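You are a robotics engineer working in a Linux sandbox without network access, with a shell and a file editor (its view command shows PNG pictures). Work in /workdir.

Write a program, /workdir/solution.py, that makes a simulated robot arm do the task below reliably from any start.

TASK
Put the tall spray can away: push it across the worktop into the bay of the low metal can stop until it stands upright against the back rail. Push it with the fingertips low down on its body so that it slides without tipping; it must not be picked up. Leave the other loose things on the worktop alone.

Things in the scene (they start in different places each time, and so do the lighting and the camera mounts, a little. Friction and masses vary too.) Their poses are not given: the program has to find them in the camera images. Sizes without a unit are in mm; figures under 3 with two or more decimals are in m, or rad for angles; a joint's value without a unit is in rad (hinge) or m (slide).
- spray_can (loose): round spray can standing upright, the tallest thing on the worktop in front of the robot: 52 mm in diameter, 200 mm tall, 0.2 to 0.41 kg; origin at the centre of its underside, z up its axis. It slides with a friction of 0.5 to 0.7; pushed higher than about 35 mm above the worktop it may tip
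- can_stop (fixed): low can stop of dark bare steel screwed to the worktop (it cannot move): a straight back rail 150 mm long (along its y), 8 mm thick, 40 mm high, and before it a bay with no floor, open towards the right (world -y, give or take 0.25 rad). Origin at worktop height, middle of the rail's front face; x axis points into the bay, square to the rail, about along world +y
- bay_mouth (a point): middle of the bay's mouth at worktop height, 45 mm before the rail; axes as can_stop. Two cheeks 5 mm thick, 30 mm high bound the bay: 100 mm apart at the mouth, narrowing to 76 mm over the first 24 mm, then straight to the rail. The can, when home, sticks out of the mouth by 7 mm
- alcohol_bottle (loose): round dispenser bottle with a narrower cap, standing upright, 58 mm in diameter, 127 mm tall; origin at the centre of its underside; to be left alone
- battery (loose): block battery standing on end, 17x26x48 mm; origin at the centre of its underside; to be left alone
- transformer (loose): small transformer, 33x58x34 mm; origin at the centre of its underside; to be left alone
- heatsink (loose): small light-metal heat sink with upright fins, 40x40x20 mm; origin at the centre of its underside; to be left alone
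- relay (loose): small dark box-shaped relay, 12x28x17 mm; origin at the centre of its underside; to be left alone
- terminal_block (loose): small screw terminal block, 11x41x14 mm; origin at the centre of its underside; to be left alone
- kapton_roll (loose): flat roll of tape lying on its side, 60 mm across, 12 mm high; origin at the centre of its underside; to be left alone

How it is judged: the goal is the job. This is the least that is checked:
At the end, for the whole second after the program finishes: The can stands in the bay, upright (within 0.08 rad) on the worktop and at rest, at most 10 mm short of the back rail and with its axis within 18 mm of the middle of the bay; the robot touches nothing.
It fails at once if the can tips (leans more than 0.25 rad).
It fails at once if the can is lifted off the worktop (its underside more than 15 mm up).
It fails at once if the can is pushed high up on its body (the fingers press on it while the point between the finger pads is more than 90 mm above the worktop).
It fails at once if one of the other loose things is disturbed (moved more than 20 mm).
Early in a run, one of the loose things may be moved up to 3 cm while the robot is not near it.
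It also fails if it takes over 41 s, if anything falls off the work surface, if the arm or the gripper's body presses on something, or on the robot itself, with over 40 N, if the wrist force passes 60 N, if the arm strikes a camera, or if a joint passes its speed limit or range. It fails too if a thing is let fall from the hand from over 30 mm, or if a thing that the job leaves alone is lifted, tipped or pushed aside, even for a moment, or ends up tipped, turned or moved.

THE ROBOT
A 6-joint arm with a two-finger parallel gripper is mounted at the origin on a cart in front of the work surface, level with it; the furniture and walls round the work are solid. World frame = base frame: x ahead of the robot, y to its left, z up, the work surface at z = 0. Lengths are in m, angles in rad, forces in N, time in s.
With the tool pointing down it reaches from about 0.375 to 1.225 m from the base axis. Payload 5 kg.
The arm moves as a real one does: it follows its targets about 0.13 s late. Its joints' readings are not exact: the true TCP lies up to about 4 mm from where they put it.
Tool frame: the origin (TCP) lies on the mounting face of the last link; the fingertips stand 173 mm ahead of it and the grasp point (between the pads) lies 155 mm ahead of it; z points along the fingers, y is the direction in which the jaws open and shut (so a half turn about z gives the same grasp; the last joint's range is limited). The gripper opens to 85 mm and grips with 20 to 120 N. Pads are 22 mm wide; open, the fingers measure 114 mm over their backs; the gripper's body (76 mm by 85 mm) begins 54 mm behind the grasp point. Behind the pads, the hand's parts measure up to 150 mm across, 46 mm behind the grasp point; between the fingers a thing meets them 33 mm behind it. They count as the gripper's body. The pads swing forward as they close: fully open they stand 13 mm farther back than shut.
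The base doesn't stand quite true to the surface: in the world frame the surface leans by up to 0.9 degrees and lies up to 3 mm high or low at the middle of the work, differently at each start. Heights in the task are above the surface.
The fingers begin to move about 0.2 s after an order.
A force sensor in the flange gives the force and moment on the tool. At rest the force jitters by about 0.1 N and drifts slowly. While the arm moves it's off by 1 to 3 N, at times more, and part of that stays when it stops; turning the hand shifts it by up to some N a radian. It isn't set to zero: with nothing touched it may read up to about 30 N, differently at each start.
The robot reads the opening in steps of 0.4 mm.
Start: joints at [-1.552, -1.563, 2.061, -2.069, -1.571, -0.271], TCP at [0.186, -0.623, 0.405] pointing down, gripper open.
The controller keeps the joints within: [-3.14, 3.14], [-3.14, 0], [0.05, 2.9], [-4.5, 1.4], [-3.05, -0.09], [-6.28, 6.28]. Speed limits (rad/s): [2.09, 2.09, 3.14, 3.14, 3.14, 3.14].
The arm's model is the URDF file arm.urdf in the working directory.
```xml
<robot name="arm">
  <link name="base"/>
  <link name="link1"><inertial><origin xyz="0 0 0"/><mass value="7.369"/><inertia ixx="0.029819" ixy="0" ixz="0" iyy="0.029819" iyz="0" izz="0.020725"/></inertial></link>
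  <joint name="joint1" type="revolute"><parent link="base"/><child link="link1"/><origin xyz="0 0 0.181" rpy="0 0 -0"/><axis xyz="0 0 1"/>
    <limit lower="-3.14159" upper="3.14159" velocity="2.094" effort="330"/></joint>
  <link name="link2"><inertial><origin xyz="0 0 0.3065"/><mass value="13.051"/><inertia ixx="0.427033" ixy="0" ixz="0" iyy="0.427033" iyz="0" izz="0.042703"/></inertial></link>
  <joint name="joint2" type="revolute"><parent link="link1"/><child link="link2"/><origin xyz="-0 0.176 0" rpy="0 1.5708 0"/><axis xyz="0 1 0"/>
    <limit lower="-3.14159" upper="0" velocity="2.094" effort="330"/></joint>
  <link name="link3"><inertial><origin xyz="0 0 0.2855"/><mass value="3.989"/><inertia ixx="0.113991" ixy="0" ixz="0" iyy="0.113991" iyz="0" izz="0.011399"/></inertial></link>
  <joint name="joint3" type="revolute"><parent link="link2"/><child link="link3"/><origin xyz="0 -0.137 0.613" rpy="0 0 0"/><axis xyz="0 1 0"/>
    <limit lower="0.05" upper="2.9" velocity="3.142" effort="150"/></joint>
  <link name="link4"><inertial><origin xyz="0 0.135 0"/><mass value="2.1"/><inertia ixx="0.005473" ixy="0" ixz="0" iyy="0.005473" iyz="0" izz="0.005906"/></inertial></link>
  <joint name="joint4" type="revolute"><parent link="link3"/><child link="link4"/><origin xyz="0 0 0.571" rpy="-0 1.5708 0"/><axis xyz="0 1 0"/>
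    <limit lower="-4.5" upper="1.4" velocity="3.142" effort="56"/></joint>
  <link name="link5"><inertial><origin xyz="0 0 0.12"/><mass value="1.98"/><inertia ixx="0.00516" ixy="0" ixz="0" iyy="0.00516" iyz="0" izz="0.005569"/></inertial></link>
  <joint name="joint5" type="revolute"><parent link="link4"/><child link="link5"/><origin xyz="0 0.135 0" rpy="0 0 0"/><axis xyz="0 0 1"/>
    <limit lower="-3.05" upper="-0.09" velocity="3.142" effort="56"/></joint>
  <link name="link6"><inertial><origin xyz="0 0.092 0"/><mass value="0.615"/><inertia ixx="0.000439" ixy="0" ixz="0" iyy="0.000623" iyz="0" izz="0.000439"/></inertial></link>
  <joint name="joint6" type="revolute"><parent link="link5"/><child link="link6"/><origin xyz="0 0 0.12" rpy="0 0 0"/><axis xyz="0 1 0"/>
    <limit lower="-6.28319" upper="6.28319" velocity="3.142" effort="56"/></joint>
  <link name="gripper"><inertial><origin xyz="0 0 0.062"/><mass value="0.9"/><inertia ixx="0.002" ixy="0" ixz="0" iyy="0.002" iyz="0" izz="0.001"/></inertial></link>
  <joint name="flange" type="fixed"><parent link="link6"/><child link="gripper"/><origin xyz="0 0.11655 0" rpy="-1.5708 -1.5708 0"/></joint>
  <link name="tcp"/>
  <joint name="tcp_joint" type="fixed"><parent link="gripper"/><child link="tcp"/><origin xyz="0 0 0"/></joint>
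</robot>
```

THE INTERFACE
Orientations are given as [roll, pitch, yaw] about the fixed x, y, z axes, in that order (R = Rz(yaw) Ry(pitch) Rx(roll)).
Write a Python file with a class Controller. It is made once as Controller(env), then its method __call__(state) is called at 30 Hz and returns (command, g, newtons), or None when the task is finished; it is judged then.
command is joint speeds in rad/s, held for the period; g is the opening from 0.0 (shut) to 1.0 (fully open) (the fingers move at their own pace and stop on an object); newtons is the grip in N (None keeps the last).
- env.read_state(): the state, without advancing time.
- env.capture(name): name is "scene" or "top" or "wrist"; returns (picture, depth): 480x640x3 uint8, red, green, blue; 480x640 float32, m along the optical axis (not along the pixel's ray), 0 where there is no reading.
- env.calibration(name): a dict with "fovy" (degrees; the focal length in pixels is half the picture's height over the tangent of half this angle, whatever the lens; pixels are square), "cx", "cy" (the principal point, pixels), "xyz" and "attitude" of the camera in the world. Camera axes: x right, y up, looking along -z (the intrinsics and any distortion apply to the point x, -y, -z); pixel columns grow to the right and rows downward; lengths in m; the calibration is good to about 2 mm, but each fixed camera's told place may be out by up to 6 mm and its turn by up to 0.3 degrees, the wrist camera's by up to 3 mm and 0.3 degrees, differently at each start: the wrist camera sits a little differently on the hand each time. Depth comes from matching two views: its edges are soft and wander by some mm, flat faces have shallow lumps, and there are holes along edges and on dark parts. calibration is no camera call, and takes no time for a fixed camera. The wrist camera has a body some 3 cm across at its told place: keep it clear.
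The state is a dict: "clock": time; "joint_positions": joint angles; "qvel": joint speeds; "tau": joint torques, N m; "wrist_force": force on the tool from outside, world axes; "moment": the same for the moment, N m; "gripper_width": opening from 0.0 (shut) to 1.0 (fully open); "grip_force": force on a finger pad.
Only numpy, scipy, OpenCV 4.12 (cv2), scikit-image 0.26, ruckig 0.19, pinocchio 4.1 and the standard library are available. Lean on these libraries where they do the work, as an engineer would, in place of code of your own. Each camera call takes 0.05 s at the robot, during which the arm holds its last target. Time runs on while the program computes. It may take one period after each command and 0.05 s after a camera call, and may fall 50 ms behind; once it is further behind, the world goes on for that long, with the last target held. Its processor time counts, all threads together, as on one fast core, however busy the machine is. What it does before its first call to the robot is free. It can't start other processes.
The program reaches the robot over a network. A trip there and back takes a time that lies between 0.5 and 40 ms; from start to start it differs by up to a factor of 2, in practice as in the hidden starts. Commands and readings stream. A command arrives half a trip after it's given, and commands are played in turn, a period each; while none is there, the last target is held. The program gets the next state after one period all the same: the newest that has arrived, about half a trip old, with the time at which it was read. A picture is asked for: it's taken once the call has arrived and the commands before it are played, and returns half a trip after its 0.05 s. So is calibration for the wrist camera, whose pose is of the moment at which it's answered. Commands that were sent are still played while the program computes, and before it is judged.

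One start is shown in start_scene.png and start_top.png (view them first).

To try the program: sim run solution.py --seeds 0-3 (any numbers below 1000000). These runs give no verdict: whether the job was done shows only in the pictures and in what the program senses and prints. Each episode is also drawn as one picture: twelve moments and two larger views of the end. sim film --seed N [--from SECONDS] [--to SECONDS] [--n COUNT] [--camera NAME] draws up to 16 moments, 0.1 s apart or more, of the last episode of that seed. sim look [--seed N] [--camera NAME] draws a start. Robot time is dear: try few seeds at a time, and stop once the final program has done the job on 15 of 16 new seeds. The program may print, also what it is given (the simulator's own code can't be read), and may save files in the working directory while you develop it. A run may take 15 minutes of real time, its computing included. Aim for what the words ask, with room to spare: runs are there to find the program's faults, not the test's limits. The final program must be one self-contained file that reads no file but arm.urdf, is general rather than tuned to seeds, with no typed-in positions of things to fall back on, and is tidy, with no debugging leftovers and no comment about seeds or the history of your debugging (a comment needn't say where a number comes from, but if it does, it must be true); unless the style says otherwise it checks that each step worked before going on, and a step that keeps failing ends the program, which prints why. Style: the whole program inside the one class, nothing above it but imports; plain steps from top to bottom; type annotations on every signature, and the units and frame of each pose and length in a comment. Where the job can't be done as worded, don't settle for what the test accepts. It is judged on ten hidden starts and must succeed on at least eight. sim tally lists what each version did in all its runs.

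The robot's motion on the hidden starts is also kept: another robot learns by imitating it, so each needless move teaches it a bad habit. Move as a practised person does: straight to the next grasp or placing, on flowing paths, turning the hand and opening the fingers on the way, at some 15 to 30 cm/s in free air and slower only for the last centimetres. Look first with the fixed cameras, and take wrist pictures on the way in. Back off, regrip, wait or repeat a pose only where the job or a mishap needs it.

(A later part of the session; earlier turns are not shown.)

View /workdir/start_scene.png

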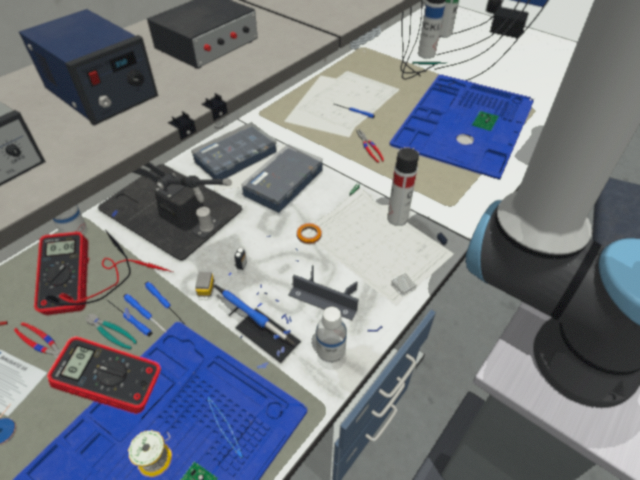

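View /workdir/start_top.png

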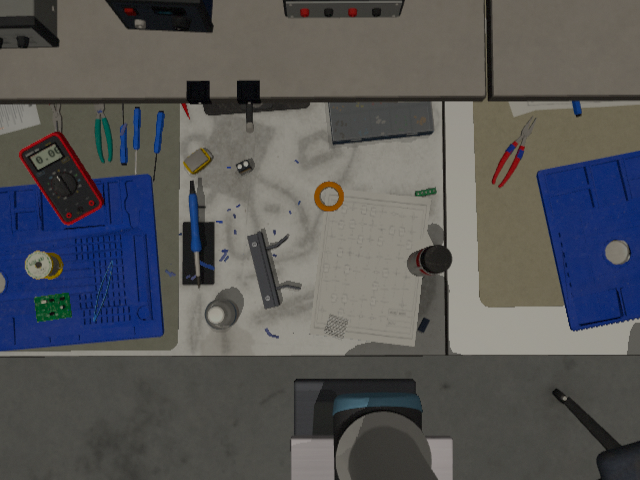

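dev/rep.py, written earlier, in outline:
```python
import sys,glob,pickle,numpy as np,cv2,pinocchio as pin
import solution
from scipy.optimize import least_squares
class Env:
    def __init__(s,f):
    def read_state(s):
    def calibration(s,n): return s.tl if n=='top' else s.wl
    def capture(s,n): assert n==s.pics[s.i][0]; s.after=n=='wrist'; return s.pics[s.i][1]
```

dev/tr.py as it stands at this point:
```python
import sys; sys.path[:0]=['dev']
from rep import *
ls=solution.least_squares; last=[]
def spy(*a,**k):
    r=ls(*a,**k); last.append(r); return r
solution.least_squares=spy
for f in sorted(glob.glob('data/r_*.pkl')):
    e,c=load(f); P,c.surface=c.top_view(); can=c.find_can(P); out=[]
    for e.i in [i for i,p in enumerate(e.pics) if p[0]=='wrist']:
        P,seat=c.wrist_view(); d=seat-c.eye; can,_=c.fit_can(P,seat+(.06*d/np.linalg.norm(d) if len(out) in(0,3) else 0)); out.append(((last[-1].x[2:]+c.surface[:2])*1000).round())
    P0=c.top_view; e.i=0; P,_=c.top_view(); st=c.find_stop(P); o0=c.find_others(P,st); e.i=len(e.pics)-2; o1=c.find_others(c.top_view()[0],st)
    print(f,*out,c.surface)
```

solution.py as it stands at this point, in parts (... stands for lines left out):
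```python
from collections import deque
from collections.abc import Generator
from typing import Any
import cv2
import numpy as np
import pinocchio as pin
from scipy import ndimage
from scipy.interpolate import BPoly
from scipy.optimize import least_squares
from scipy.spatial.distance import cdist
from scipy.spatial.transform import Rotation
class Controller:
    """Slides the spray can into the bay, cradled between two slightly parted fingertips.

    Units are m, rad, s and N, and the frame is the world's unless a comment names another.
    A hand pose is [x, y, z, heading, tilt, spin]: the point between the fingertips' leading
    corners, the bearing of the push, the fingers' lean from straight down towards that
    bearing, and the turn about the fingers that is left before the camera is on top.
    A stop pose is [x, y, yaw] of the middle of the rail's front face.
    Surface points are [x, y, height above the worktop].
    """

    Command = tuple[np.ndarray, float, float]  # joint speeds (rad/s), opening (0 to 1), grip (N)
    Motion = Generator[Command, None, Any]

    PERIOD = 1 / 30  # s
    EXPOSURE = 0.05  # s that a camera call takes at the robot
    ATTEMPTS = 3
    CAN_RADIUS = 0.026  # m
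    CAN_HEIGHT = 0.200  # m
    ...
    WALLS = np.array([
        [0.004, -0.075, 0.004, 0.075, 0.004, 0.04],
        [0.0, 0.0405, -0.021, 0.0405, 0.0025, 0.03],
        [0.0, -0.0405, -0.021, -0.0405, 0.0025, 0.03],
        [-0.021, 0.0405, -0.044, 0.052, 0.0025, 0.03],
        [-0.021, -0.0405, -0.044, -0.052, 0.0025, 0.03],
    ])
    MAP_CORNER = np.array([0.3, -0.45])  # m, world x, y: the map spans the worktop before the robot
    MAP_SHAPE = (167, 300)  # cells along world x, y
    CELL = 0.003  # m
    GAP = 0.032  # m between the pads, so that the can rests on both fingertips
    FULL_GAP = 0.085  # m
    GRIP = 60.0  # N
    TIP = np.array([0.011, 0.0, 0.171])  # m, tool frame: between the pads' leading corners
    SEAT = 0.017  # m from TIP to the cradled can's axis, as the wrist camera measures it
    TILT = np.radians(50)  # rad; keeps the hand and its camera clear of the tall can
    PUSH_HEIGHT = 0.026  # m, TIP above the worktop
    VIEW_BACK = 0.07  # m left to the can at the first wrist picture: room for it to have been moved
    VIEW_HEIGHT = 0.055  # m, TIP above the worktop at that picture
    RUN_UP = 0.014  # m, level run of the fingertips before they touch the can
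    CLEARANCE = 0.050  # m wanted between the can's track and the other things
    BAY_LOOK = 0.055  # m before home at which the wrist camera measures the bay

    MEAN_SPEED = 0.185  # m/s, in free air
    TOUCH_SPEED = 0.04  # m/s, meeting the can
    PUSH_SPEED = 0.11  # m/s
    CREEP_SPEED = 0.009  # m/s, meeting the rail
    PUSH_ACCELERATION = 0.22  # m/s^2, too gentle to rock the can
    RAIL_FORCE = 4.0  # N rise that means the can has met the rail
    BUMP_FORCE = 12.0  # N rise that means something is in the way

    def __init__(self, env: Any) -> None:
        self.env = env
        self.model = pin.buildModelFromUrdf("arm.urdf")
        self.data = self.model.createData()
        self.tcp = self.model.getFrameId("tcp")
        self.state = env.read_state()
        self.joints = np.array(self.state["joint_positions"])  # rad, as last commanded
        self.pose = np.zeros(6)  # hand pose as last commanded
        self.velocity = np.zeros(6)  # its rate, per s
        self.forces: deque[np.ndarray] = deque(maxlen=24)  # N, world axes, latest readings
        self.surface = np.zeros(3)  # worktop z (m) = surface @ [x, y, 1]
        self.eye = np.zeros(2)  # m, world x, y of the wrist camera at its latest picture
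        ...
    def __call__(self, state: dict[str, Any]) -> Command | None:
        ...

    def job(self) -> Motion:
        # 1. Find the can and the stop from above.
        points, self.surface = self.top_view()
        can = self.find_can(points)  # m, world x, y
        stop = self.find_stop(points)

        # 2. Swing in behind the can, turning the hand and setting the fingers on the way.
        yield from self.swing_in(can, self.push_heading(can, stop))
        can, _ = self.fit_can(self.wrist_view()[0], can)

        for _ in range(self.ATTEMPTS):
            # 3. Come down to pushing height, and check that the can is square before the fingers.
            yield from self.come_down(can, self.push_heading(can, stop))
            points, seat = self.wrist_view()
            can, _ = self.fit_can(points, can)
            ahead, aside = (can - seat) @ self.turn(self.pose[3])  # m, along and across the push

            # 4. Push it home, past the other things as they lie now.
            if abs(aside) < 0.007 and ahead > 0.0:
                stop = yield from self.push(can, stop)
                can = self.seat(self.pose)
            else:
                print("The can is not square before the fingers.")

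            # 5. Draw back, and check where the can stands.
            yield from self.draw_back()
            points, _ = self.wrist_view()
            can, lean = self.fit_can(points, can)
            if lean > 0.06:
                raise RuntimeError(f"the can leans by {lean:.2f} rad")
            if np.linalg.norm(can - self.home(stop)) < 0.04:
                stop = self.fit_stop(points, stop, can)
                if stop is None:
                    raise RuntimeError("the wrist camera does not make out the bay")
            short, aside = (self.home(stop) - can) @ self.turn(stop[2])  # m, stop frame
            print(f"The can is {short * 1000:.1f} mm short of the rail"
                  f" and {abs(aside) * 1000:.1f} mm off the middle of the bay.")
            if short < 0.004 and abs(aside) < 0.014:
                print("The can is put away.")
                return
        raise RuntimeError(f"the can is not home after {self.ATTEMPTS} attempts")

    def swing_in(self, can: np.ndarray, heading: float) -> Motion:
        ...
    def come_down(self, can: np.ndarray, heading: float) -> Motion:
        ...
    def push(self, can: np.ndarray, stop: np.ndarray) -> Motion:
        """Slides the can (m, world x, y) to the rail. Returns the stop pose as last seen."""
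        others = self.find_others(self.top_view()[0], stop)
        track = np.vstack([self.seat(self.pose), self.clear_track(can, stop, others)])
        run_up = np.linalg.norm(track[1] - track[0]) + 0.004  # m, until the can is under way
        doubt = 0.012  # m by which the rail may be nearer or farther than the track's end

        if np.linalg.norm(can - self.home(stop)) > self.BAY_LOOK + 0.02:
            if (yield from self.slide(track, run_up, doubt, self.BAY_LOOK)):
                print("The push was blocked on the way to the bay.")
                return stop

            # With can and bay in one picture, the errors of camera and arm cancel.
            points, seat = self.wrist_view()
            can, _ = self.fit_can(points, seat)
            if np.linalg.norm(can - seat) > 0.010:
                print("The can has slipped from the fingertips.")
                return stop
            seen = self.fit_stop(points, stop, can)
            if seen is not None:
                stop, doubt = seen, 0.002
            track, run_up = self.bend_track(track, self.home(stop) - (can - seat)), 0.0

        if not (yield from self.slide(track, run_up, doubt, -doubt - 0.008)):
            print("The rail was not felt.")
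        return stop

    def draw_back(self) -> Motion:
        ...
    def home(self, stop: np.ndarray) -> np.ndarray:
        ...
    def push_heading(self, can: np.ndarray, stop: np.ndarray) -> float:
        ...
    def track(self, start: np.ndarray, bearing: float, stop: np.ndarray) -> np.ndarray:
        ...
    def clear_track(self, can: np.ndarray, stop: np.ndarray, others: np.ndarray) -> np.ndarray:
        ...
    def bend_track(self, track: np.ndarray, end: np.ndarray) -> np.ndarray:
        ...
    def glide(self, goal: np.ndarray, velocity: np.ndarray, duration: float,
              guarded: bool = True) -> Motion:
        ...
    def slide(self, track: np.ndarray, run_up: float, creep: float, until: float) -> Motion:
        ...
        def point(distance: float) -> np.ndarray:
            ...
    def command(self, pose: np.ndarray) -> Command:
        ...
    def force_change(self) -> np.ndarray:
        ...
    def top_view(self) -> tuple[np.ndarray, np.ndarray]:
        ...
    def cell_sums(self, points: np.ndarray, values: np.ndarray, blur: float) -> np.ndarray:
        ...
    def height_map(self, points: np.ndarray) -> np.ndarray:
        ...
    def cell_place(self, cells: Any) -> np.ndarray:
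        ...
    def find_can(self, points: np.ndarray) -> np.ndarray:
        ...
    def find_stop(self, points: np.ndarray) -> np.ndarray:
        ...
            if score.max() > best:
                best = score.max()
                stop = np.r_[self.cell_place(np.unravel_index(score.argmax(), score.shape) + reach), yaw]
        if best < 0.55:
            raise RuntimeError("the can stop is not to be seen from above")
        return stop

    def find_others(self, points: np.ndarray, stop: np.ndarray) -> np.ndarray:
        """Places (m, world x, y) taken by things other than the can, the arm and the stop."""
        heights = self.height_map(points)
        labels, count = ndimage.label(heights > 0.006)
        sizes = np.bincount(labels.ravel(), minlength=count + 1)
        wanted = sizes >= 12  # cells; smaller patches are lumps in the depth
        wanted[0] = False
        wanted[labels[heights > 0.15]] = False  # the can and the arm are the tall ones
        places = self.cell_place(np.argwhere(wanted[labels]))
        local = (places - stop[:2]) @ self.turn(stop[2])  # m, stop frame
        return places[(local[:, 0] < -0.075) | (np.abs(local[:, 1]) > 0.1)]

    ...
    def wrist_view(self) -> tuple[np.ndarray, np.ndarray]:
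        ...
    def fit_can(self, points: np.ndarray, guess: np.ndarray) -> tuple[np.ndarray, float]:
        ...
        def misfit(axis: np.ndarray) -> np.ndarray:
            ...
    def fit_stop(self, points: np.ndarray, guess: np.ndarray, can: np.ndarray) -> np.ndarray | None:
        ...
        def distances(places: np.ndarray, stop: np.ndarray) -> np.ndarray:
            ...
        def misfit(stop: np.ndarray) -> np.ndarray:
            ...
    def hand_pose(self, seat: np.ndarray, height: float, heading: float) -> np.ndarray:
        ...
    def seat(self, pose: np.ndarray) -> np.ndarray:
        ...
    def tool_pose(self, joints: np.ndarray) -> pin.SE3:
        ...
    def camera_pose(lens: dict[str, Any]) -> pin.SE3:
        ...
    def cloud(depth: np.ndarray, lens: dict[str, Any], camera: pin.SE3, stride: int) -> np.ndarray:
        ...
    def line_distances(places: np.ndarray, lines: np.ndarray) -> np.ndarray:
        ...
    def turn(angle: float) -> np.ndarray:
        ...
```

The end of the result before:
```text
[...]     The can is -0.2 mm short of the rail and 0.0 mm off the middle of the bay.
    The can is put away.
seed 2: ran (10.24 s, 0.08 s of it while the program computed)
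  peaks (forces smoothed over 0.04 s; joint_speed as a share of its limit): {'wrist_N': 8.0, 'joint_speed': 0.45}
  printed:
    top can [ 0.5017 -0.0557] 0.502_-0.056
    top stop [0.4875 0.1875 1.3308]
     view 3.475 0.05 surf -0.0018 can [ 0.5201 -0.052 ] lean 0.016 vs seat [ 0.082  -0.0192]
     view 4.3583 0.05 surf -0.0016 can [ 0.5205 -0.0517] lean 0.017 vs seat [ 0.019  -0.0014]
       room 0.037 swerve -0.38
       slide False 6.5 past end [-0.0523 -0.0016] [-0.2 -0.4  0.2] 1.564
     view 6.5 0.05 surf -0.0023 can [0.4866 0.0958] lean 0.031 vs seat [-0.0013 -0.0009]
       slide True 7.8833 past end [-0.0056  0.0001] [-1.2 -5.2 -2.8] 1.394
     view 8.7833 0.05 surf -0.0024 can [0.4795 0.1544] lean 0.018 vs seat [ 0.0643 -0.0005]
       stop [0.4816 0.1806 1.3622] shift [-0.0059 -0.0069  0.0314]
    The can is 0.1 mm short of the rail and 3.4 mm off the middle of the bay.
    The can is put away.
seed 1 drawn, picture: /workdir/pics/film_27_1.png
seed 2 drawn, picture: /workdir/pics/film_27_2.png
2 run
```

```bash
cd /workdir; cat > dev/tr.py <<'E'
import sys; sys.path[:0]=['dev']
from rep import *
from scipy import ndimage
real=[];lump=[];sc=[]
for f in sorted(glob.glob('data/r_*.pkl')+glob.glob('old/r_*.pkl')):
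    e,c=load(f); P,c.surface=c.top_view(); st=c.find_stop(P)
    for e.i in [i for i,p in enumerate(e.pics) if p[0]=='top'][:2]:
        H=c.height_map(c.top_view()[0]); L,n=ndimage.label(H>.0045)
        for k in range(1,n+1):
            m=L==k; pk=H[m].max(); x,y=c.cell_place(np.argwhere(m).mean(0))
            if pk>.1 or not(-.13<y<st[1]-.07 and .33<x<.7): continue
            r=(round(float(pk*1000),1),int((H[m]>.006).sum()),round(float(x),2),round(float(y),2))
            (lump if .42<x<.59 else real).append(r)
print(sorted(lump)[::-1][:25]); print(sorted(r for r in real if r[1]>5)[:30], len(real))
E
python dev/tr.py
```

```text
[(6.0, 1, 0.46, -0.01), (5.6, 0, 0.45, -0.0), (5.4, 0, 0.46, -0.01), (5.0, 0, 0.52, -0.12), (5.0, 0, 0.52, -0.12), (5.0, 0, 0.47, 0.02), (4.9, 0, 0.47, 0.08), (4.8, 0, 0.5, 0.04), (4.8, 0, 0.49, 0.07), (4.8, 0, 0.46, 0.02), (4.7, 0, 0.58, 0.06), (4.7, 0, 0.58, 0.06), (4.7, 0, 0.51, -0.13), (4.7, 0, 0.48, 0.08), (4.7, 0, 0.48, 0.07), (4.6, 0, 0.59, 0.12), (4.6, 0, 0.58, -0.06), (4.6, 0, 0.58, -0.06), (4.6, 0, 0.5, -0.13), (4.6, 0, 0.48, 0.02), (4.6, 0, 0.46, 0.08), (4.5, 0, 0.59, -0.05), (4.5, 0, 0.59, -0.05), (4.5, 0, 0.48, 0.07), (4.5, 0, 0.48, 0.02)]
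[(8.0, 55, 0.37, 0.07), (8.5, 71, 0.37, 0.07), (9.1, 34, 0.37, 0.06), (9.3, 26, 0.37, 0.06), (9.4, 99, 0.63, 0.08), (9.4, 99, 0.63, 0.08), (9.5, 129, 0.62, 0.07), (9.6, 131, 0.37, 0.07), (9.6, 131, 0.37, 0.07), (9.8, 139, 0.38, 0.07), (9.9, 29, 0.37, -0.09), (9.9, 147, 0.36, -0.1), (10.1, 26, 0.37, -0.09), (10.1, 26, 0.37, -0.09), (10.1, 33, 0.36, 0.06), (10.1, 129, 0.63, 0.08), (10.1, 129, 0.63, 0.08), (10.3, 40, 0.36, -0.1), (10.3, 40, 0.36, -0.1), (10.3, 129, 0.62, 0.06), (10.3, 139, 0.38, -0.11), (10.4, 43, 0.37, 0.05), (10.4, 116, 0.38, -0.11), (10.4, 150, 0.36, -0.1), (10.8, 51, 0.36, -0.1), (10.8, 51, 0.36, -0.1), (10.8, 164, 0.62, 0.07), (11.0, 43, 0.64, 0.08), (11.0, 50, 0.37, 0.05), (11.3, 45, 0.38, -0.1)] 130
```

```bash
cd /workdir; python - <<'E'
s=open('solution.py').read()
def rep(a,b):
    global s
    assert s.count(a)==1,a
    s=s.replace(a,b)
rep('doubt = 0.012','doubt = 0.015')
rep('self.find_others(self.top_view()[0], stop)','self.find_others(self.top_view()[0], can, stop)')
rep('def find_others(self, points: np.ndarray, stop','def find_others(self, points: np.ndarray, can: np.ndarray, stop')
rep('''        local = (places - stop[:2]) @''','''        places = places[np.linalg.norm(places - can, axis=1) > 0.045]  # the can's edges smear
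        local = (places - stop[:2]) @''')
rep('''        for _ in range(self.ATTEMPTS):
''','''        for _ in range(self.ATTEMPTS):
''')
rep('''            points, seat = self.wrist_view()
            can, _ = self.fit_can(points, can)
            ahead,''','''            points, seat = self.wrist_view()  # seat: m, world x, y
            can, _ = self.fit_can(points, can)
            ahead,''')
rep('''    A stop pose is''','''    The seat is [x, y] of the place where the axis of a can resting on both fingertips is.
    A stop pose is''')
rep('''    Surface points are [x, y, height above the worktop].
''','''    Surface points are [x, y, height above the worktop].
    Steps that move the arm are generators, which yield one command per period.
''')
rep('''        stop = self.find_stop(points)
''','''        stop = self.find_stop(points)  # stop pose
''')
rep('''        # 2. Swing in behind the can, turning the hand and setting the fingers on the way.
''','''        # 2. Swing in behind the can, turning the hand and setting the fingers on the way,
        #    and find the can again from close by, in case it has been moved.
''')
rep('''    BUMP_FORCE = 12.0  # N rise that means something is in the way
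''','''    BUMP_FORCE = 12.0  # N rise that means something is in the way

    SQUARE = 0.007  # m by which the can may stand aside from the fingers' middle before a push
    SEATED = 0.010  # m by which the can may be off the seat during a push
    HOME_SHORT = 0.004  # m that may be left between can and rail
    HOME_ASIDE = 0.014  # m that the can may stand off the middle of the bay
    UPRIGHT = 0.06  # rad
''')
rep('abs(aside) < 0.007','abs(aside) < self.SQUARE')
rep('(can - seat) > 0.010','(can - seat) > self.SEATED')
rep('lean > 0.06','lean > self.UPRIGHT')
rep('short < 0.004 and abs(aside) < 0.014','short < self.HOME_SHORT and abs(aside) < self.HOME_ASIDE')
rep('< 0.04:\n','< 0.04:  # m; the bay is in view\n')
open('solution.py','w').write(s)
E
sed -n 85,290p solution.py; awk '{print length}' solution.py | sort -n | tail -1; sim run solution.py --seeds 1000-1007
```

```text
        self.pose = np.zeros(6)  # hand pose as last commanded
        self.velocity = np.zeros(6)  # its rate, per s
        self.forces: deque[np.ndarray] = deque(maxlen=24)  # N, world axes, latest readings
        self.surface = np.zeros(3)  # worktop z (m) = surface @ [x, y, 1]
        self.eye = np.zeros(2)  # m, world x, y of the wrist camera at its latest picture
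        self.top_lens = env.calibration("top")
        self.wrist_lens = env.calibration("wrist")
        # The wrist camera's pose in the tool frame.
        self.mount = self.tool_pose(self.joints).actInv(self.camera_pose(self.wrist_lens))
        self.steps = self.job()

    def __call__(self, state: dict[str, Any]) -> Command | None:
        self.state = state
        self.forces.append(np.array(state["wrist_force"]))
        try:
            return next(self.steps, None)
        except RuntimeError as reason:
            print(f"Stopped: {reason}.")
            return None

    # ---------------------------------------------------------------- the job

    def job(self) -> Motion:
        # 1. Find the can and the stop from above.
        points, self.surface = self.top_view()
        can = self.find_can(points)  # m, world x, y
        stop = self.find_stop(points)  # stop pose

        # 2. Swing in behind the can, turning the hand and setting the fingers on the way,
        #    and find the can again from close by, in case it has been moved.
        yield from self.swing_in(can, self.push_heading(can, stop))
        can, _ = self.fit_can(self.wrist_view()[0], can)

        for _ in range(self.ATTEMPTS):
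            # 3. Come down to pushing height, and check that the can is square before the fingers.
            yield from self.come_down(can, self.push_heading(can, stop))
            points, seat = self.wrist_view()  # seat: m, world x, y
            can, _ = self.fit_can(points, can)
            ahead, aside = (can - seat) @ self.turn(self.pose[3])  # m, along and across the push

            # 4. Push it home, past the other things as they lie now.
            if abs(aside) < self.SQUARE and ahead > 0.0:
                stop = yield from self.push(can, stop)
                can = self.seat(self.pose)
            else:
                print("The can is not square before the fingers.")

            # 5. Draw back, and check where the can stands.
            yield from self.draw_back()
            points, _ = self.wrist_view()
            can, lean = self.fit_can(points, can)
            if lean > self.UPRIGHT:
                raise RuntimeError(f"the can leans by {lean:.2f} rad")
            if np.linalg.norm(can - self.home(stop)) < 0.04:  # m; the bay is in view
                stop = self.fit_stop(points, stop, can)
                if stop is None:
                    raise RuntimeError("the wrist camera does not make out the bay")
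            short, aside = (self.home(stop) - can) @ self.turn(stop[2])  # m, stop frame
            print(f"The can is {short * 1000:.1f} mm short of the rail"
                  f" and {abs(aside) * 1000:.1f} mm off the middle of the bay.")
            if short < self.HOME_SHORT and abs(aside) < self.HOME_ASIDE:
                print("The can is put away.")
                return
        raise RuntimeError(f"the can is not home after {self.ATTEMPTS} attempts")

    def swing_in(self, can: np.ndarray, heading: float) -> Motion:
        """From the start to a viewpoint behind the can (m, world x, y), arriving on the move."""
        tool = self.tool_pose(self.joints)
        spin = heading - np.arctan2(tool.rotation[1, 0], tool.rotation[0, 0])  # rad
        self.pose = np.r_[tool.act(self.TIP), heading, 0.0, spin]
        forward = self.turn(heading)[:, 0]
        goal = self.hand_pose(can - self.VIEW_BACK * forward, self.VIEW_HEIGHT, heading)
        duration = np.linalg.norm(goal[:3] - self.pose[:3]) / self.MEAN_SPEED  # s
        yield from self.glide(goal, np.r_[0.10 * forward, -0.065, 0, 0, 0], duration)

    def come_down(self, can: np.ndarray, heading: float) -> Motion:
        """To the start of the run-up behind the can (m, world x, y), arriving level."""
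        forward = self.turn(heading)[:, 0]
        goal = self.hand_pose(can - self.RUN_UP * forward, self.PUSH_HEIGHT, heading)
        duration = 0.45 + np.linalg.norm(goal[:3] - self.pose[:3]) / self.MEAN_SPEED  # s
        duration = max(duration, 2.5 * abs(heading - self.pose[3]))
        yield from self.glide(goal, np.r_[self.TOUCH_SPEED * forward, 0, 0, 0, 0], duration)
        if abs(self.state["gripper_width"] * self.FULL_GAP - self.GAP) > 0.004:
            raise RuntimeError("the fingers did not take their opening")

    def push(self, can: np.ndarray, stop: np.ndarray) -> Motion:
        """Slides the can (m, world x, y) to the rail. Returns the stop pose as last seen."""
        others = self.find_others(self.top_view()[0], can, stop)
        track = np.vstack([self.seat(self.pose), self.clear_track(can, stop, others)])
        run_up = np.linalg.norm(track[1] - track[0]) + 0.004  # m, until the can is under way
        doubt = 0.015  # m by which the rail may be nearer or farther than the track's end

        if np.linalg.norm(can - self.home(stop)) > self.BAY_LOOK + 0.02:
            if (yield from self.slide(track, run_up, doubt, self.BAY_LOOK)):
                print("The push was blocked on the way to the bay.")
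                return stop

            # With can and bay in one picture, the errors of camera and arm cancel.
            points, seat = self.wrist_view()
            can, _ = self.fit_can(points, seat)
            if np.linalg.norm(can - seat) > self.SEATED:
                print("The can has slipped from the fingertips.")
                return stop
            seen = self.fit_stop(points, stop, can)
            if seen is not None:
                stop, doubt = seen, 0.002
            track, run_up = self.bend_track(track, self.home(stop) - (can - seat)), 0.0

        if not (yield from self.slide(track, run_up, doubt, -doubt - 0.008)):
            print("The rail was not felt.")
        return stop

    def draw_back(self) -> Motion:
        """Backs off the can at once, then rises clear of it and comes to rest."""
        forward = self.turn(self.pose[3])[:, 0]
        self.velocity = np.r_[-0.03 * forward, 0, 0, 0, 0]
        goal = self.pose + np.r_[-0.07 * forward, 0.04, 0, 0, 0]  # 0.07 m back, 0.04 m up
        yield from self.glide(goal, np.zeros(6), 0.9, guarded=False)

    # ---------------------------------------------------------------- planning

    def home(self, stop: np.ndarray) -> np.ndarray:
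        """The can's axis when it stands against the middle of the rail (m, world x, y)."""
        return stop[:2] - self.CAN_RADIUS * self.turn(stop[2])[:, 0]

    def push_heading(self, can: np.ndarray, stop: np.ndarray) -> float:
        """Bearing (rad) from the can (m, world x, y) on which a gentle curve leads into the bay."""
        ahead, aside = (self.home(stop) - can) @ self.turn(stop[2])  # m, stop frame
        return stop[2] + np.arctan2(aside, max(0.72 * ahead, 0.04))

    def track(self, start: np.ndarray, bearing: float, stop: np.ndarray) -> np.ndarray:
        """A curve (m, world x, y) that leaves start on bearing (rad) and meets the rail square."""
        axes = self.turn(stop[2])
        ahead, aside = (self.home(stop) - start) @ axes  # m, stop frame
        # From inside the mouth there is no room, and no need, to reach the very middle.
        end = start + axes @ [ahead, aside * np.clip(ahead / 0.05, 0.0, 1.0)]
        handle = 0.28 * np.linalg.norm(end - start)  # m
        corners = [start, start + handle * self.turn(bearing)[:, 0], end - handle * axes[:, 0], end]
        return BPoly(np.array(corners)[:, None], [0, 1])(np.linspace(0, 1, 60))

    def clear_track(self, can: np.ndarray, stop: np.ndarray, others: np.ndarray) -> np.ndarray:
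        """The most direct track that keeps clear of the other things (all m, world x, y)."""
        tracks = [self.track(can, self.pose[3] + swerve, stop)
                  for swerve in (0.0, 0.1, -0.1, 0.2, -0.2, 0.3, -0.3, 0.4, -0.4)]  # rad
        rooms = [cdist(track, others).min(initial=self.CLEARANCE) for track in tracks]  # m
        if max(rooms) < self.CAN_RADIUS:
            raise RuntimeError("something lies in the can's way")
        return next(track for track, room in zip(tracks, rooms) if room > max(rooms) - 0.002)

    def bend_track(self, track: np.ndarray, end: np.ndarray) -> np.ndarray:
        """The rest of track, from the seat on, eased over to a new end (all m, world x, y)."""
        seat = self.seat(self.pose)
        rest = np.vstack([seat, track[np.linalg.norm(track - seat, axis=1).argmin() + 1:]])
        shares = np.linspace(0, 1, len(rest))[:, None]
        return rest + shares**2 * (3 - 2 * shares) * (end - rest[-1])

    # ---------------------------------------------------------------- moving

    def glide(self, goal: np.ndarray, velocity: np.ndarray, duration: float,
              guarded: bool = True) -> Motion:
        """A smooth free move to a hand pose, passed with the given rate after duration (s)."""
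        count = round(duration / self.PERIOD)
        ends = [[self.pose, self.velocity, np.zeros(6)], [goal, velocity, np.zeros(6)]]
        curve = BPoly.from_derivatives([0, count * self.PERIOD], ends)
        for pose in curve(np.arange(1, count + 1) * self.PERIOD):
            if guarded and np.linalg.norm(self.force_change()) > self.BUMP_FORCE:
                raise RuntimeError("the hand met something on its way to the can")
            yield self.command(pose)

    def slide(self, track: np.ndarray, run_up: float, creep: float, until: float) -> Motion:
        """Leads the seat along track (m, world x, y). Returns whether resistance ended the move.

        It is slow for the first run_up m, creeps from creep m before the track's end, and goes
        on until that many m are left (below 0: past the end).
        """
        beyond = (track[-1] - track[-2]) / np.linalg.norm(track[-1] - track[-2])
        track = np.vstack([track, track[-1] + 0.15 * beyond])
        lengths = np.r_[0.0, np.cumsum(np.linalg.norm(np.diff(track, axis=0), axis=1))]  # m

        def point(distance: float) -> np.ndarray:
            return np.array([np.interp(distance, lengths, axis) for axis in track.T])

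        done, speed = 0.0, np.linalg.norm(self.velocity[:2])  # m, m/s
        while (left := lengths[-2] - done) > until:
            heading, change = self.pose[3], self.force_change()
            resistance = -change[:2] @ self.turn(heading)[:, 0]  # N
            if (np.linalg.norm(change) > self.BUMP_FORCE
                    or (left < creep + 0.006 and resistance > self.RAIL_FORCE)):
                return True
            braking = np.sqrt(self.CREEP_SPEED**2 + 1.5 * self.PUSH_ACCELERATION * max(left - creep, 0))
            limit = self.TOUCH_SPEED if done < run_up else self.PUSH_SPEED
            speed = min(speed + self.PUSH_ACCELERATION * self.PERIOD, limit, braking)
            step = speed * self.PERIOD  # m
            done += step

            # The hand eases round to face the track ahead, and follows the worktop's height.
            dx, dy = point(done + 0.12) - point(done)
            turn_rate = (np.arctan2(dy, dx) - heading) * speed / 0.03  # rad/s
            heading += (0.75 * self.velocity[3] + 0.25 * turn_rate) * self.PERIOD
            pose = self.hand_pose(point(done), self.PUSH_HEIGHT, heading)
            pose[2] = self.pose[2] + np.clip(pose[2] - self.pose[2], -0.06 * step, 0.06 * step)
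            yield self.command(pose)
        return False

    def command(self, pose: np.ndarray) -> Command:
        """The joint speeds that bring the arm's target to a hand pose in one period."""
105
seed 1000: ran (10.44 s, 0.06 s of it while the program computed)
  peaks (forces smoothed over 0.04 s; joint_speed as a share of its limit): {'wrist_N': 7.75, 'joint_speed': 0.48}
  printed:
    The can is -0.5 mm short of the rail and 0.4 mm off the middle of the bay.
    The can is put away.
seed 1001: ran (9.67 s, 0.05 s of it while the program computed)
  peaks (forces smoothed over 0.04 s; joint_speed as a share of its limit): {'wrist_N': 5.66, 'joint_speed': 0.51}
  printed:
    The can is -0.1 mm short of the rail and 0.3 mm off the middle of the bay.
    The can is put away.
seed 1002: ran (9.85 s, 0.07 s of it while the program computed)
  peaks (forces smoothed over 0.04 s; joint_speed as a share of its limit): {'wrist_N': 7.64, 'joint_speed': 0.47}
  printed:
    The can is -0.4 mm short of the rail and 0.4 mm off the middle of the bay.
    The can is put away.
seed 1003: ran (10.12 s)
  peaks (forces smoothed over 0.04 s; joint_speed as a share of its limit): {'wrist_N': 7.36, 'joint_speed': 0.44}
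  printed:
    The can is -0.1 mm short of the rail and 0.0 mm off the middle of the bay.
    The can is put away.
seed 1004: ran (10.08 s)
  peaks (forces smoothed over 0.04 s; joint_speed as a share of its limit): {'wrist_N': 7.86, 'joint_speed': 0.45}
  printed:
    The can is -0.4 mm short of the rail and 0.3 mm off the middle of the bay.
    The can is put away.
seed 1005: ran (10.02 s)
  peaks (forces smoothed over 0.04 s; joint_speed as a share of its limit): {'wrist_N': 8.86, 'joint_speed': 0.47}
  printed:
    The can is -0.0 mm short of the rail and 0.3 mm off the middle of the bay.
    The can is put away.
seed 1006: ran (10.25 s)
  peaks (forces smoothed over 0.04 s; joint_speed as a share of its limit): {'wrist_N': 8.48, 'joint_speed': 0.47}
  printed:
    The can is -0.1 mm short of the rail and 0.2 mm off the middle of the bay.
    The can is put away.
seed 1007: ran (10.23 s, 0.05 s of it while the program computed)
  peaks (forces smoothed over 0.04 s; joint_speed as a share of its limit): {'wrist_N': 8.65, 'joint_speed': 0.44}
  printed:
    The can is -0.4 mm short of the rail and 0.5 mm off the middle of the bay.
    The can is put away.
seed 1000 drawn, picture: /workdir/pics/film_35_1000.png
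seed 1001 drawn, picture: /workdir/pics/film_35_1001.png
seed 1002 drawn, picture: /workdir/pics/film_35_1002.png
seed 1003 drawn, picture: /workdir/pics/film_35_1003.png
seed 1004 drawn, picture: /workdir/pics/film_35_1004.png
seed 1005 drawn, picture: /workdir/pics/film_35_1005.png
seed 1006 drawn, picture: /workdir/pics/film_35_1006.png
seed 1007 drawn, picture: /workdir/pics/film_35_1007.png
8 run
```

```bash
cd /workdir; sim run solution.py --seeds 1008-1015; python - <<'E'
import cv2,glob,numpy as np
fs=sorted(glob.glob('pics/film_*_10[01][0-9].png'),key=lambda f:f[-8:])
ims=[cv2.imread(f) for f in fs]; print(len(ims))
for k in (0,1):
    t=[]
    for I,f in zip(ims[8*k:8*k+8],fs[8*k:]):
        a=cv2.resize(I[40:200,70:240],(340,320)); b=cv2.resize(I[715:875,970-0:1140][:, :],(340,320)); 
        w=cv2.resize(I[675:1125,0:600],(427,320))
        r=np.hstack([a,b,w]); cv2.putText(r,f[-8:-4],(5,20),0,.7,(0,255,255),2); t.append(r)
    # start vs end scene thumbnails and end wrist view
    t=[np.hstack([cv2.resize(I[40:200,70:240],(298,280)),cv2.resize(I[490:650,970:1140],(298,280)),cv2.resize(I[675:1125,0:600],(373,280))]) for I in ims[8*k:8*k+8]]
    cv2.imwrite(f'dev/m{k}.png',np.vstack([np.hstack(t[i:i+2]) for i in range(0,8,2)]))
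E
sim tally
```

View /workdir/dev/m0.png

View /workdir/dev/m1.png

```text
seed 1008: ran (10.37 s, 0.05 s of it while the program computed)
  peaks (forces smoothed over 0.04 s; joint_speed as a share of its limit): {'wrist_N': 5.98, 'joint_speed': 0.42}
  printed:
    The can is -0.1 mm short of the rail and 0.4 mm off the middle of the bay.
    The can is put away.
seed 1009: ran (10.43 s, 0.06 s of it while the program computed)
  peaks (forces smoothed over 0.04 s; joint_speed as a share of its limit): {'wrist_N': 7.35, 'joint_speed': 0.46}
  printed:
    The can is 0.1 mm short of the rail and 0.2 mm off the middle of the bay.
    The can is put away.
seed 1010: ran (10.27 s, 0.05 s of it while the program computed)
  peaks (forces smoothed over 0.04 s; joint_speed as a share of its limit): {'wrist_N': 8.16, 'joint_speed': 0.44}
  printed:
    The can is 0.2 mm short of the rail and 0.1 mm off the middle of the bay.
    The can is put away.
seed 1011: ran (9.9 s, 0.05 s of it while the program computed)
  peaks (forces smoothed over 0.04 s; joint_speed as a share of its limit): {'wrist_N': 8.08, 'joint_speed': 0.48}
  printed:
    The can is -0.2 mm short of the rail and 0.4 mm off the middle of the bay.
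    The can is put away.
seed 1012: ran (10.13 s, 0.05 s of it while the program computed)
  peaks (forces smoothed over 0.04 s; joint_speed as a share of its limit): {'wrist_N': 7.47, 'joint_speed': 0.44}
  printed:
    The can is -0.6 mm short of the rail and 0.6 mm off the middle of the bay.
    The can is put away.
seed 1013: ran (9.91 s, 0.06 s of it while the program computed)
  peaks (forces smoothed over 0.04 s; joint_speed as a share of its limit): {'wrist_N': 7.56, 'joint_speed': 0.48}
  printed:
    The can is 0.2 mm short of the rail and 0.0 mm off the middle of the bay.
    The can is put away.
seed 1014: ran (10.34 s, 0.06 s of it while the program computed)
  peaks (forces smoothed over 0.04 s; joint_speed as a share of its limit): {'wrist_N': 7.68, 'joint_speed': 0.48}
  printed:
    The can is -0.5 mm short of the rail and 0.2 mm off the middle of the bay.
    The can is put away.
seed 1015: ran (10.43 s, 0.05 s of it while the program computed)
  peaks (forces smoothed over 0.04 s; joint_speed as a share of its limit): {'wrist_N': 8.32, 'joint_speed': 0.52}
  printed:
    The can is -0.3 mm short of the rail and 0.1 mm off the middle of the bay.
    The can is put away.
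seed 1008 drawn, picture: /workdir/pics/film_43_1008.png
seed 1009 drawn, picture: /workdir/pics/film_43_1009.png
seed 1010 drawn, picture: /workdir/pics/film_43_1010.png
seed 1011 drawn, picture: /workdir/pics/film_43_1011.png
seed 1012 drawn, picture: /workdir/pics/film_43_1012.png
seed 1013 drawn, picture: /workdir/pics/film_43_1013.png
seed 1014 drawn, picture: /workdir/pics/film_43_1014.png
seed 1015 drawn, picture: /workdir/pics/film_43_1015.png
8 run
16
version 1, dev/grab.py: 8 runs, on seeds 0-7; peak wrist force 0 N, highest fall 0 mm, largest shift of a thing to be left alone 0 mm
version 2, dev/explore.py: 2 runs, on seeds 0-1; peak wrist force 66 N, highest fall 9 mm, largest shift of a thing to be left alone 16 mm
version 3, dev/t.py: 2 runs, on seeds 0-1; peak wrist force 6 N, highest fall 0 mm, largest shift of a thing to be left alone 0 mm
version 4, dev/t.py: 6 runs, on seeds 0,2-6; peak wrist force 9 N, highest fall 0 mm, largest shift of a thing to be left alone 0 mm
version 5, dev/t.py: 6 runs, on seeds 2,4,6-9; peak wrist force 9 N, highest fall 0 mm, largest shift of a thing to be left alone 0 mm
version 6, dev/tA.py: 1 runs, on seeds 7; peak wrist force 9 N, highest fall 0 mm, largest shift of a thing to be left alone 0 mm
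version 7, dev/tB.py: 2 runs, on seeds 1-2; peak wrist force 8 N, highest fall 0 mm, largest shift of a thing to be left alone 0 mm
version 8, solution.py as it stands: 16 runs, on seeds 1000-1015; peak wrist force 9 N, highest fall 0 mm, largest shift of a thing to be left alone 0 mm
```

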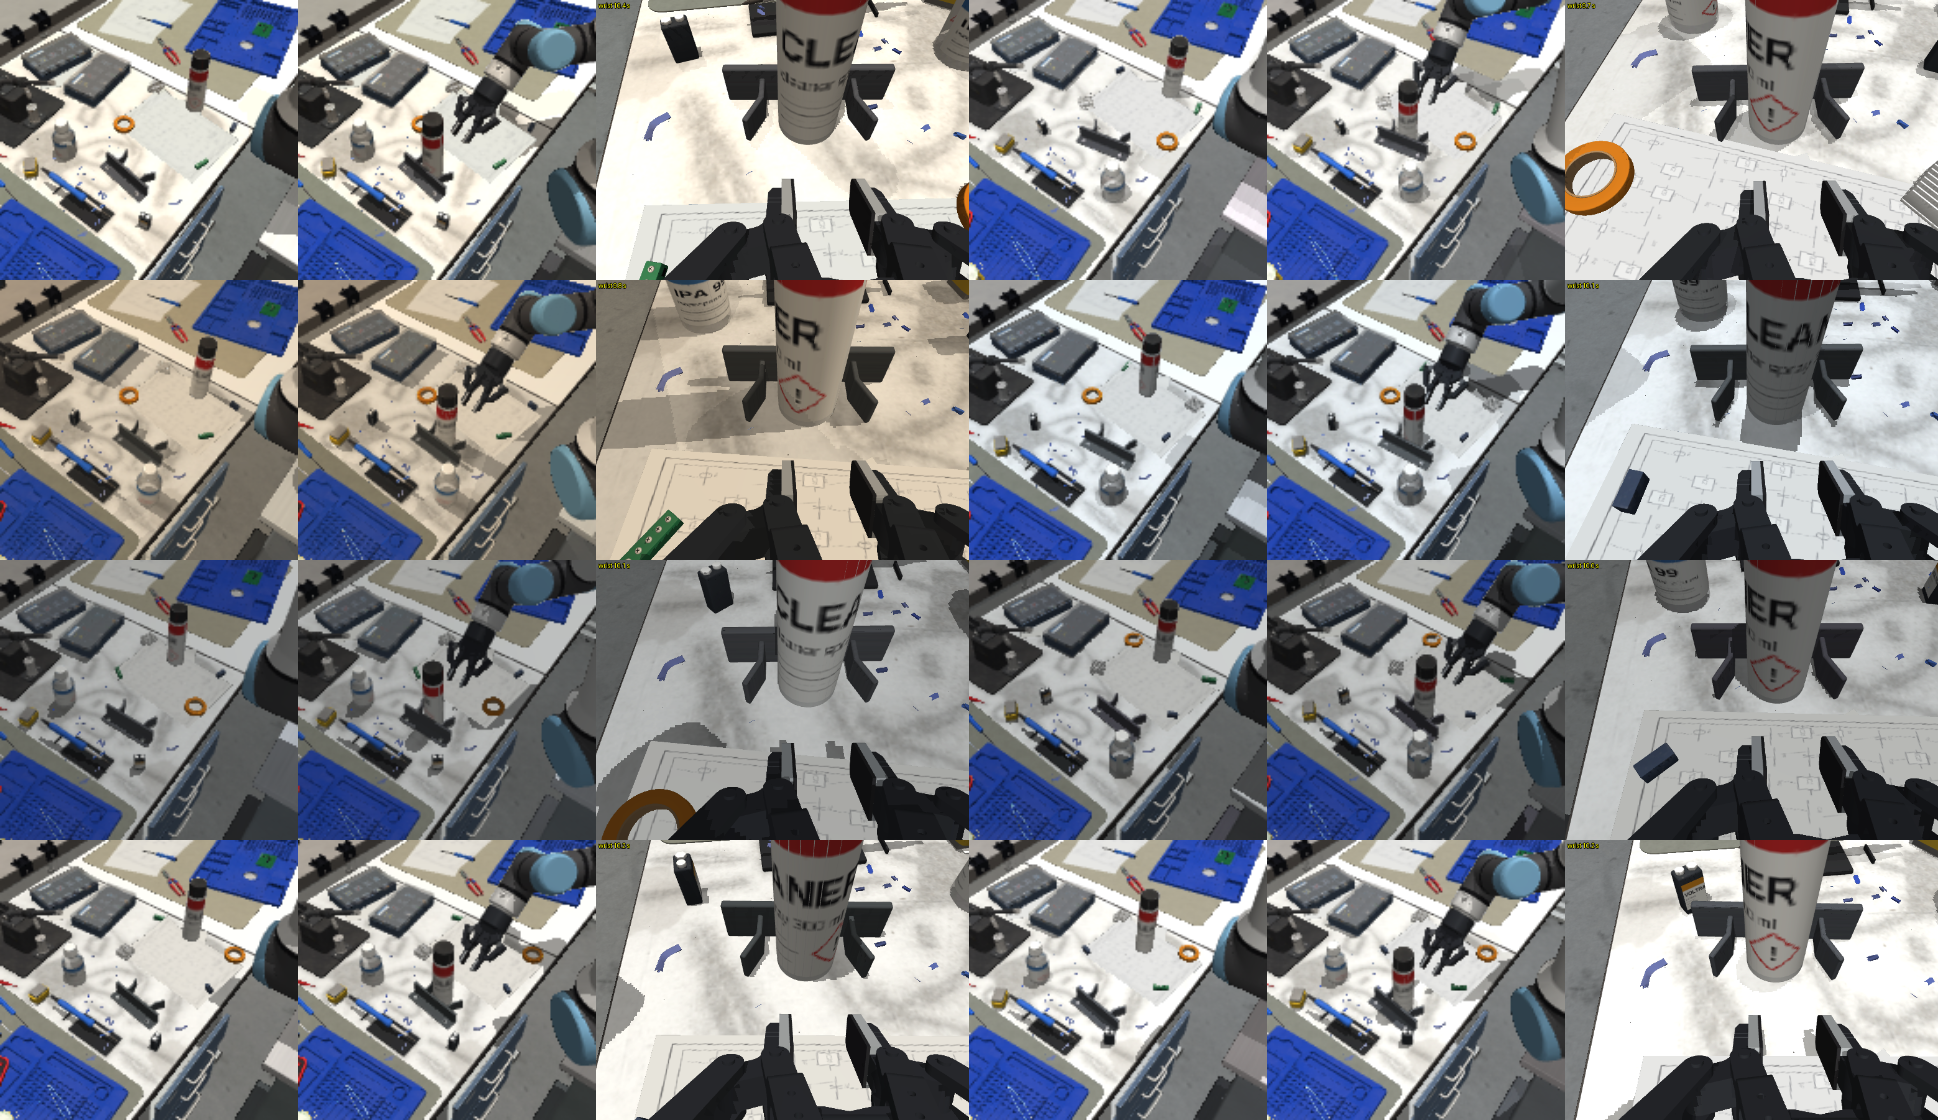

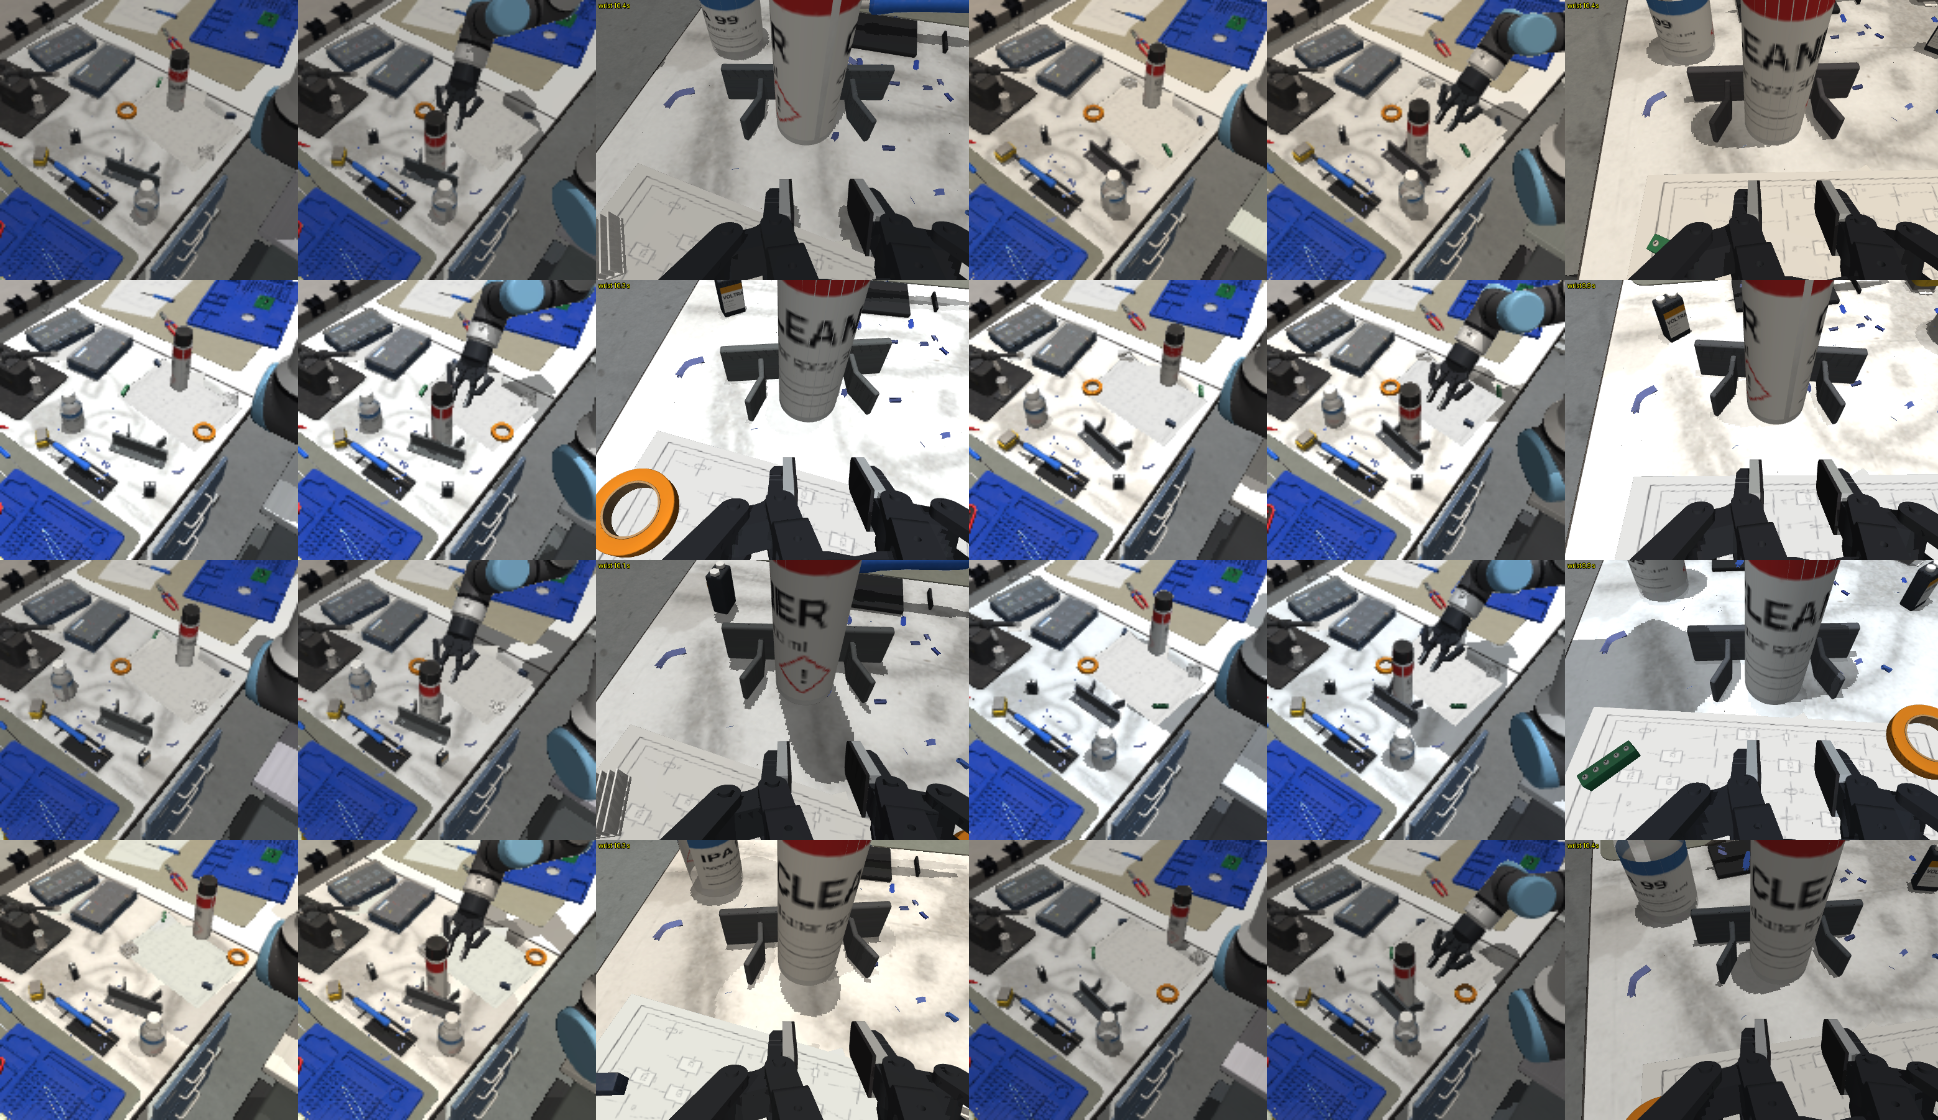

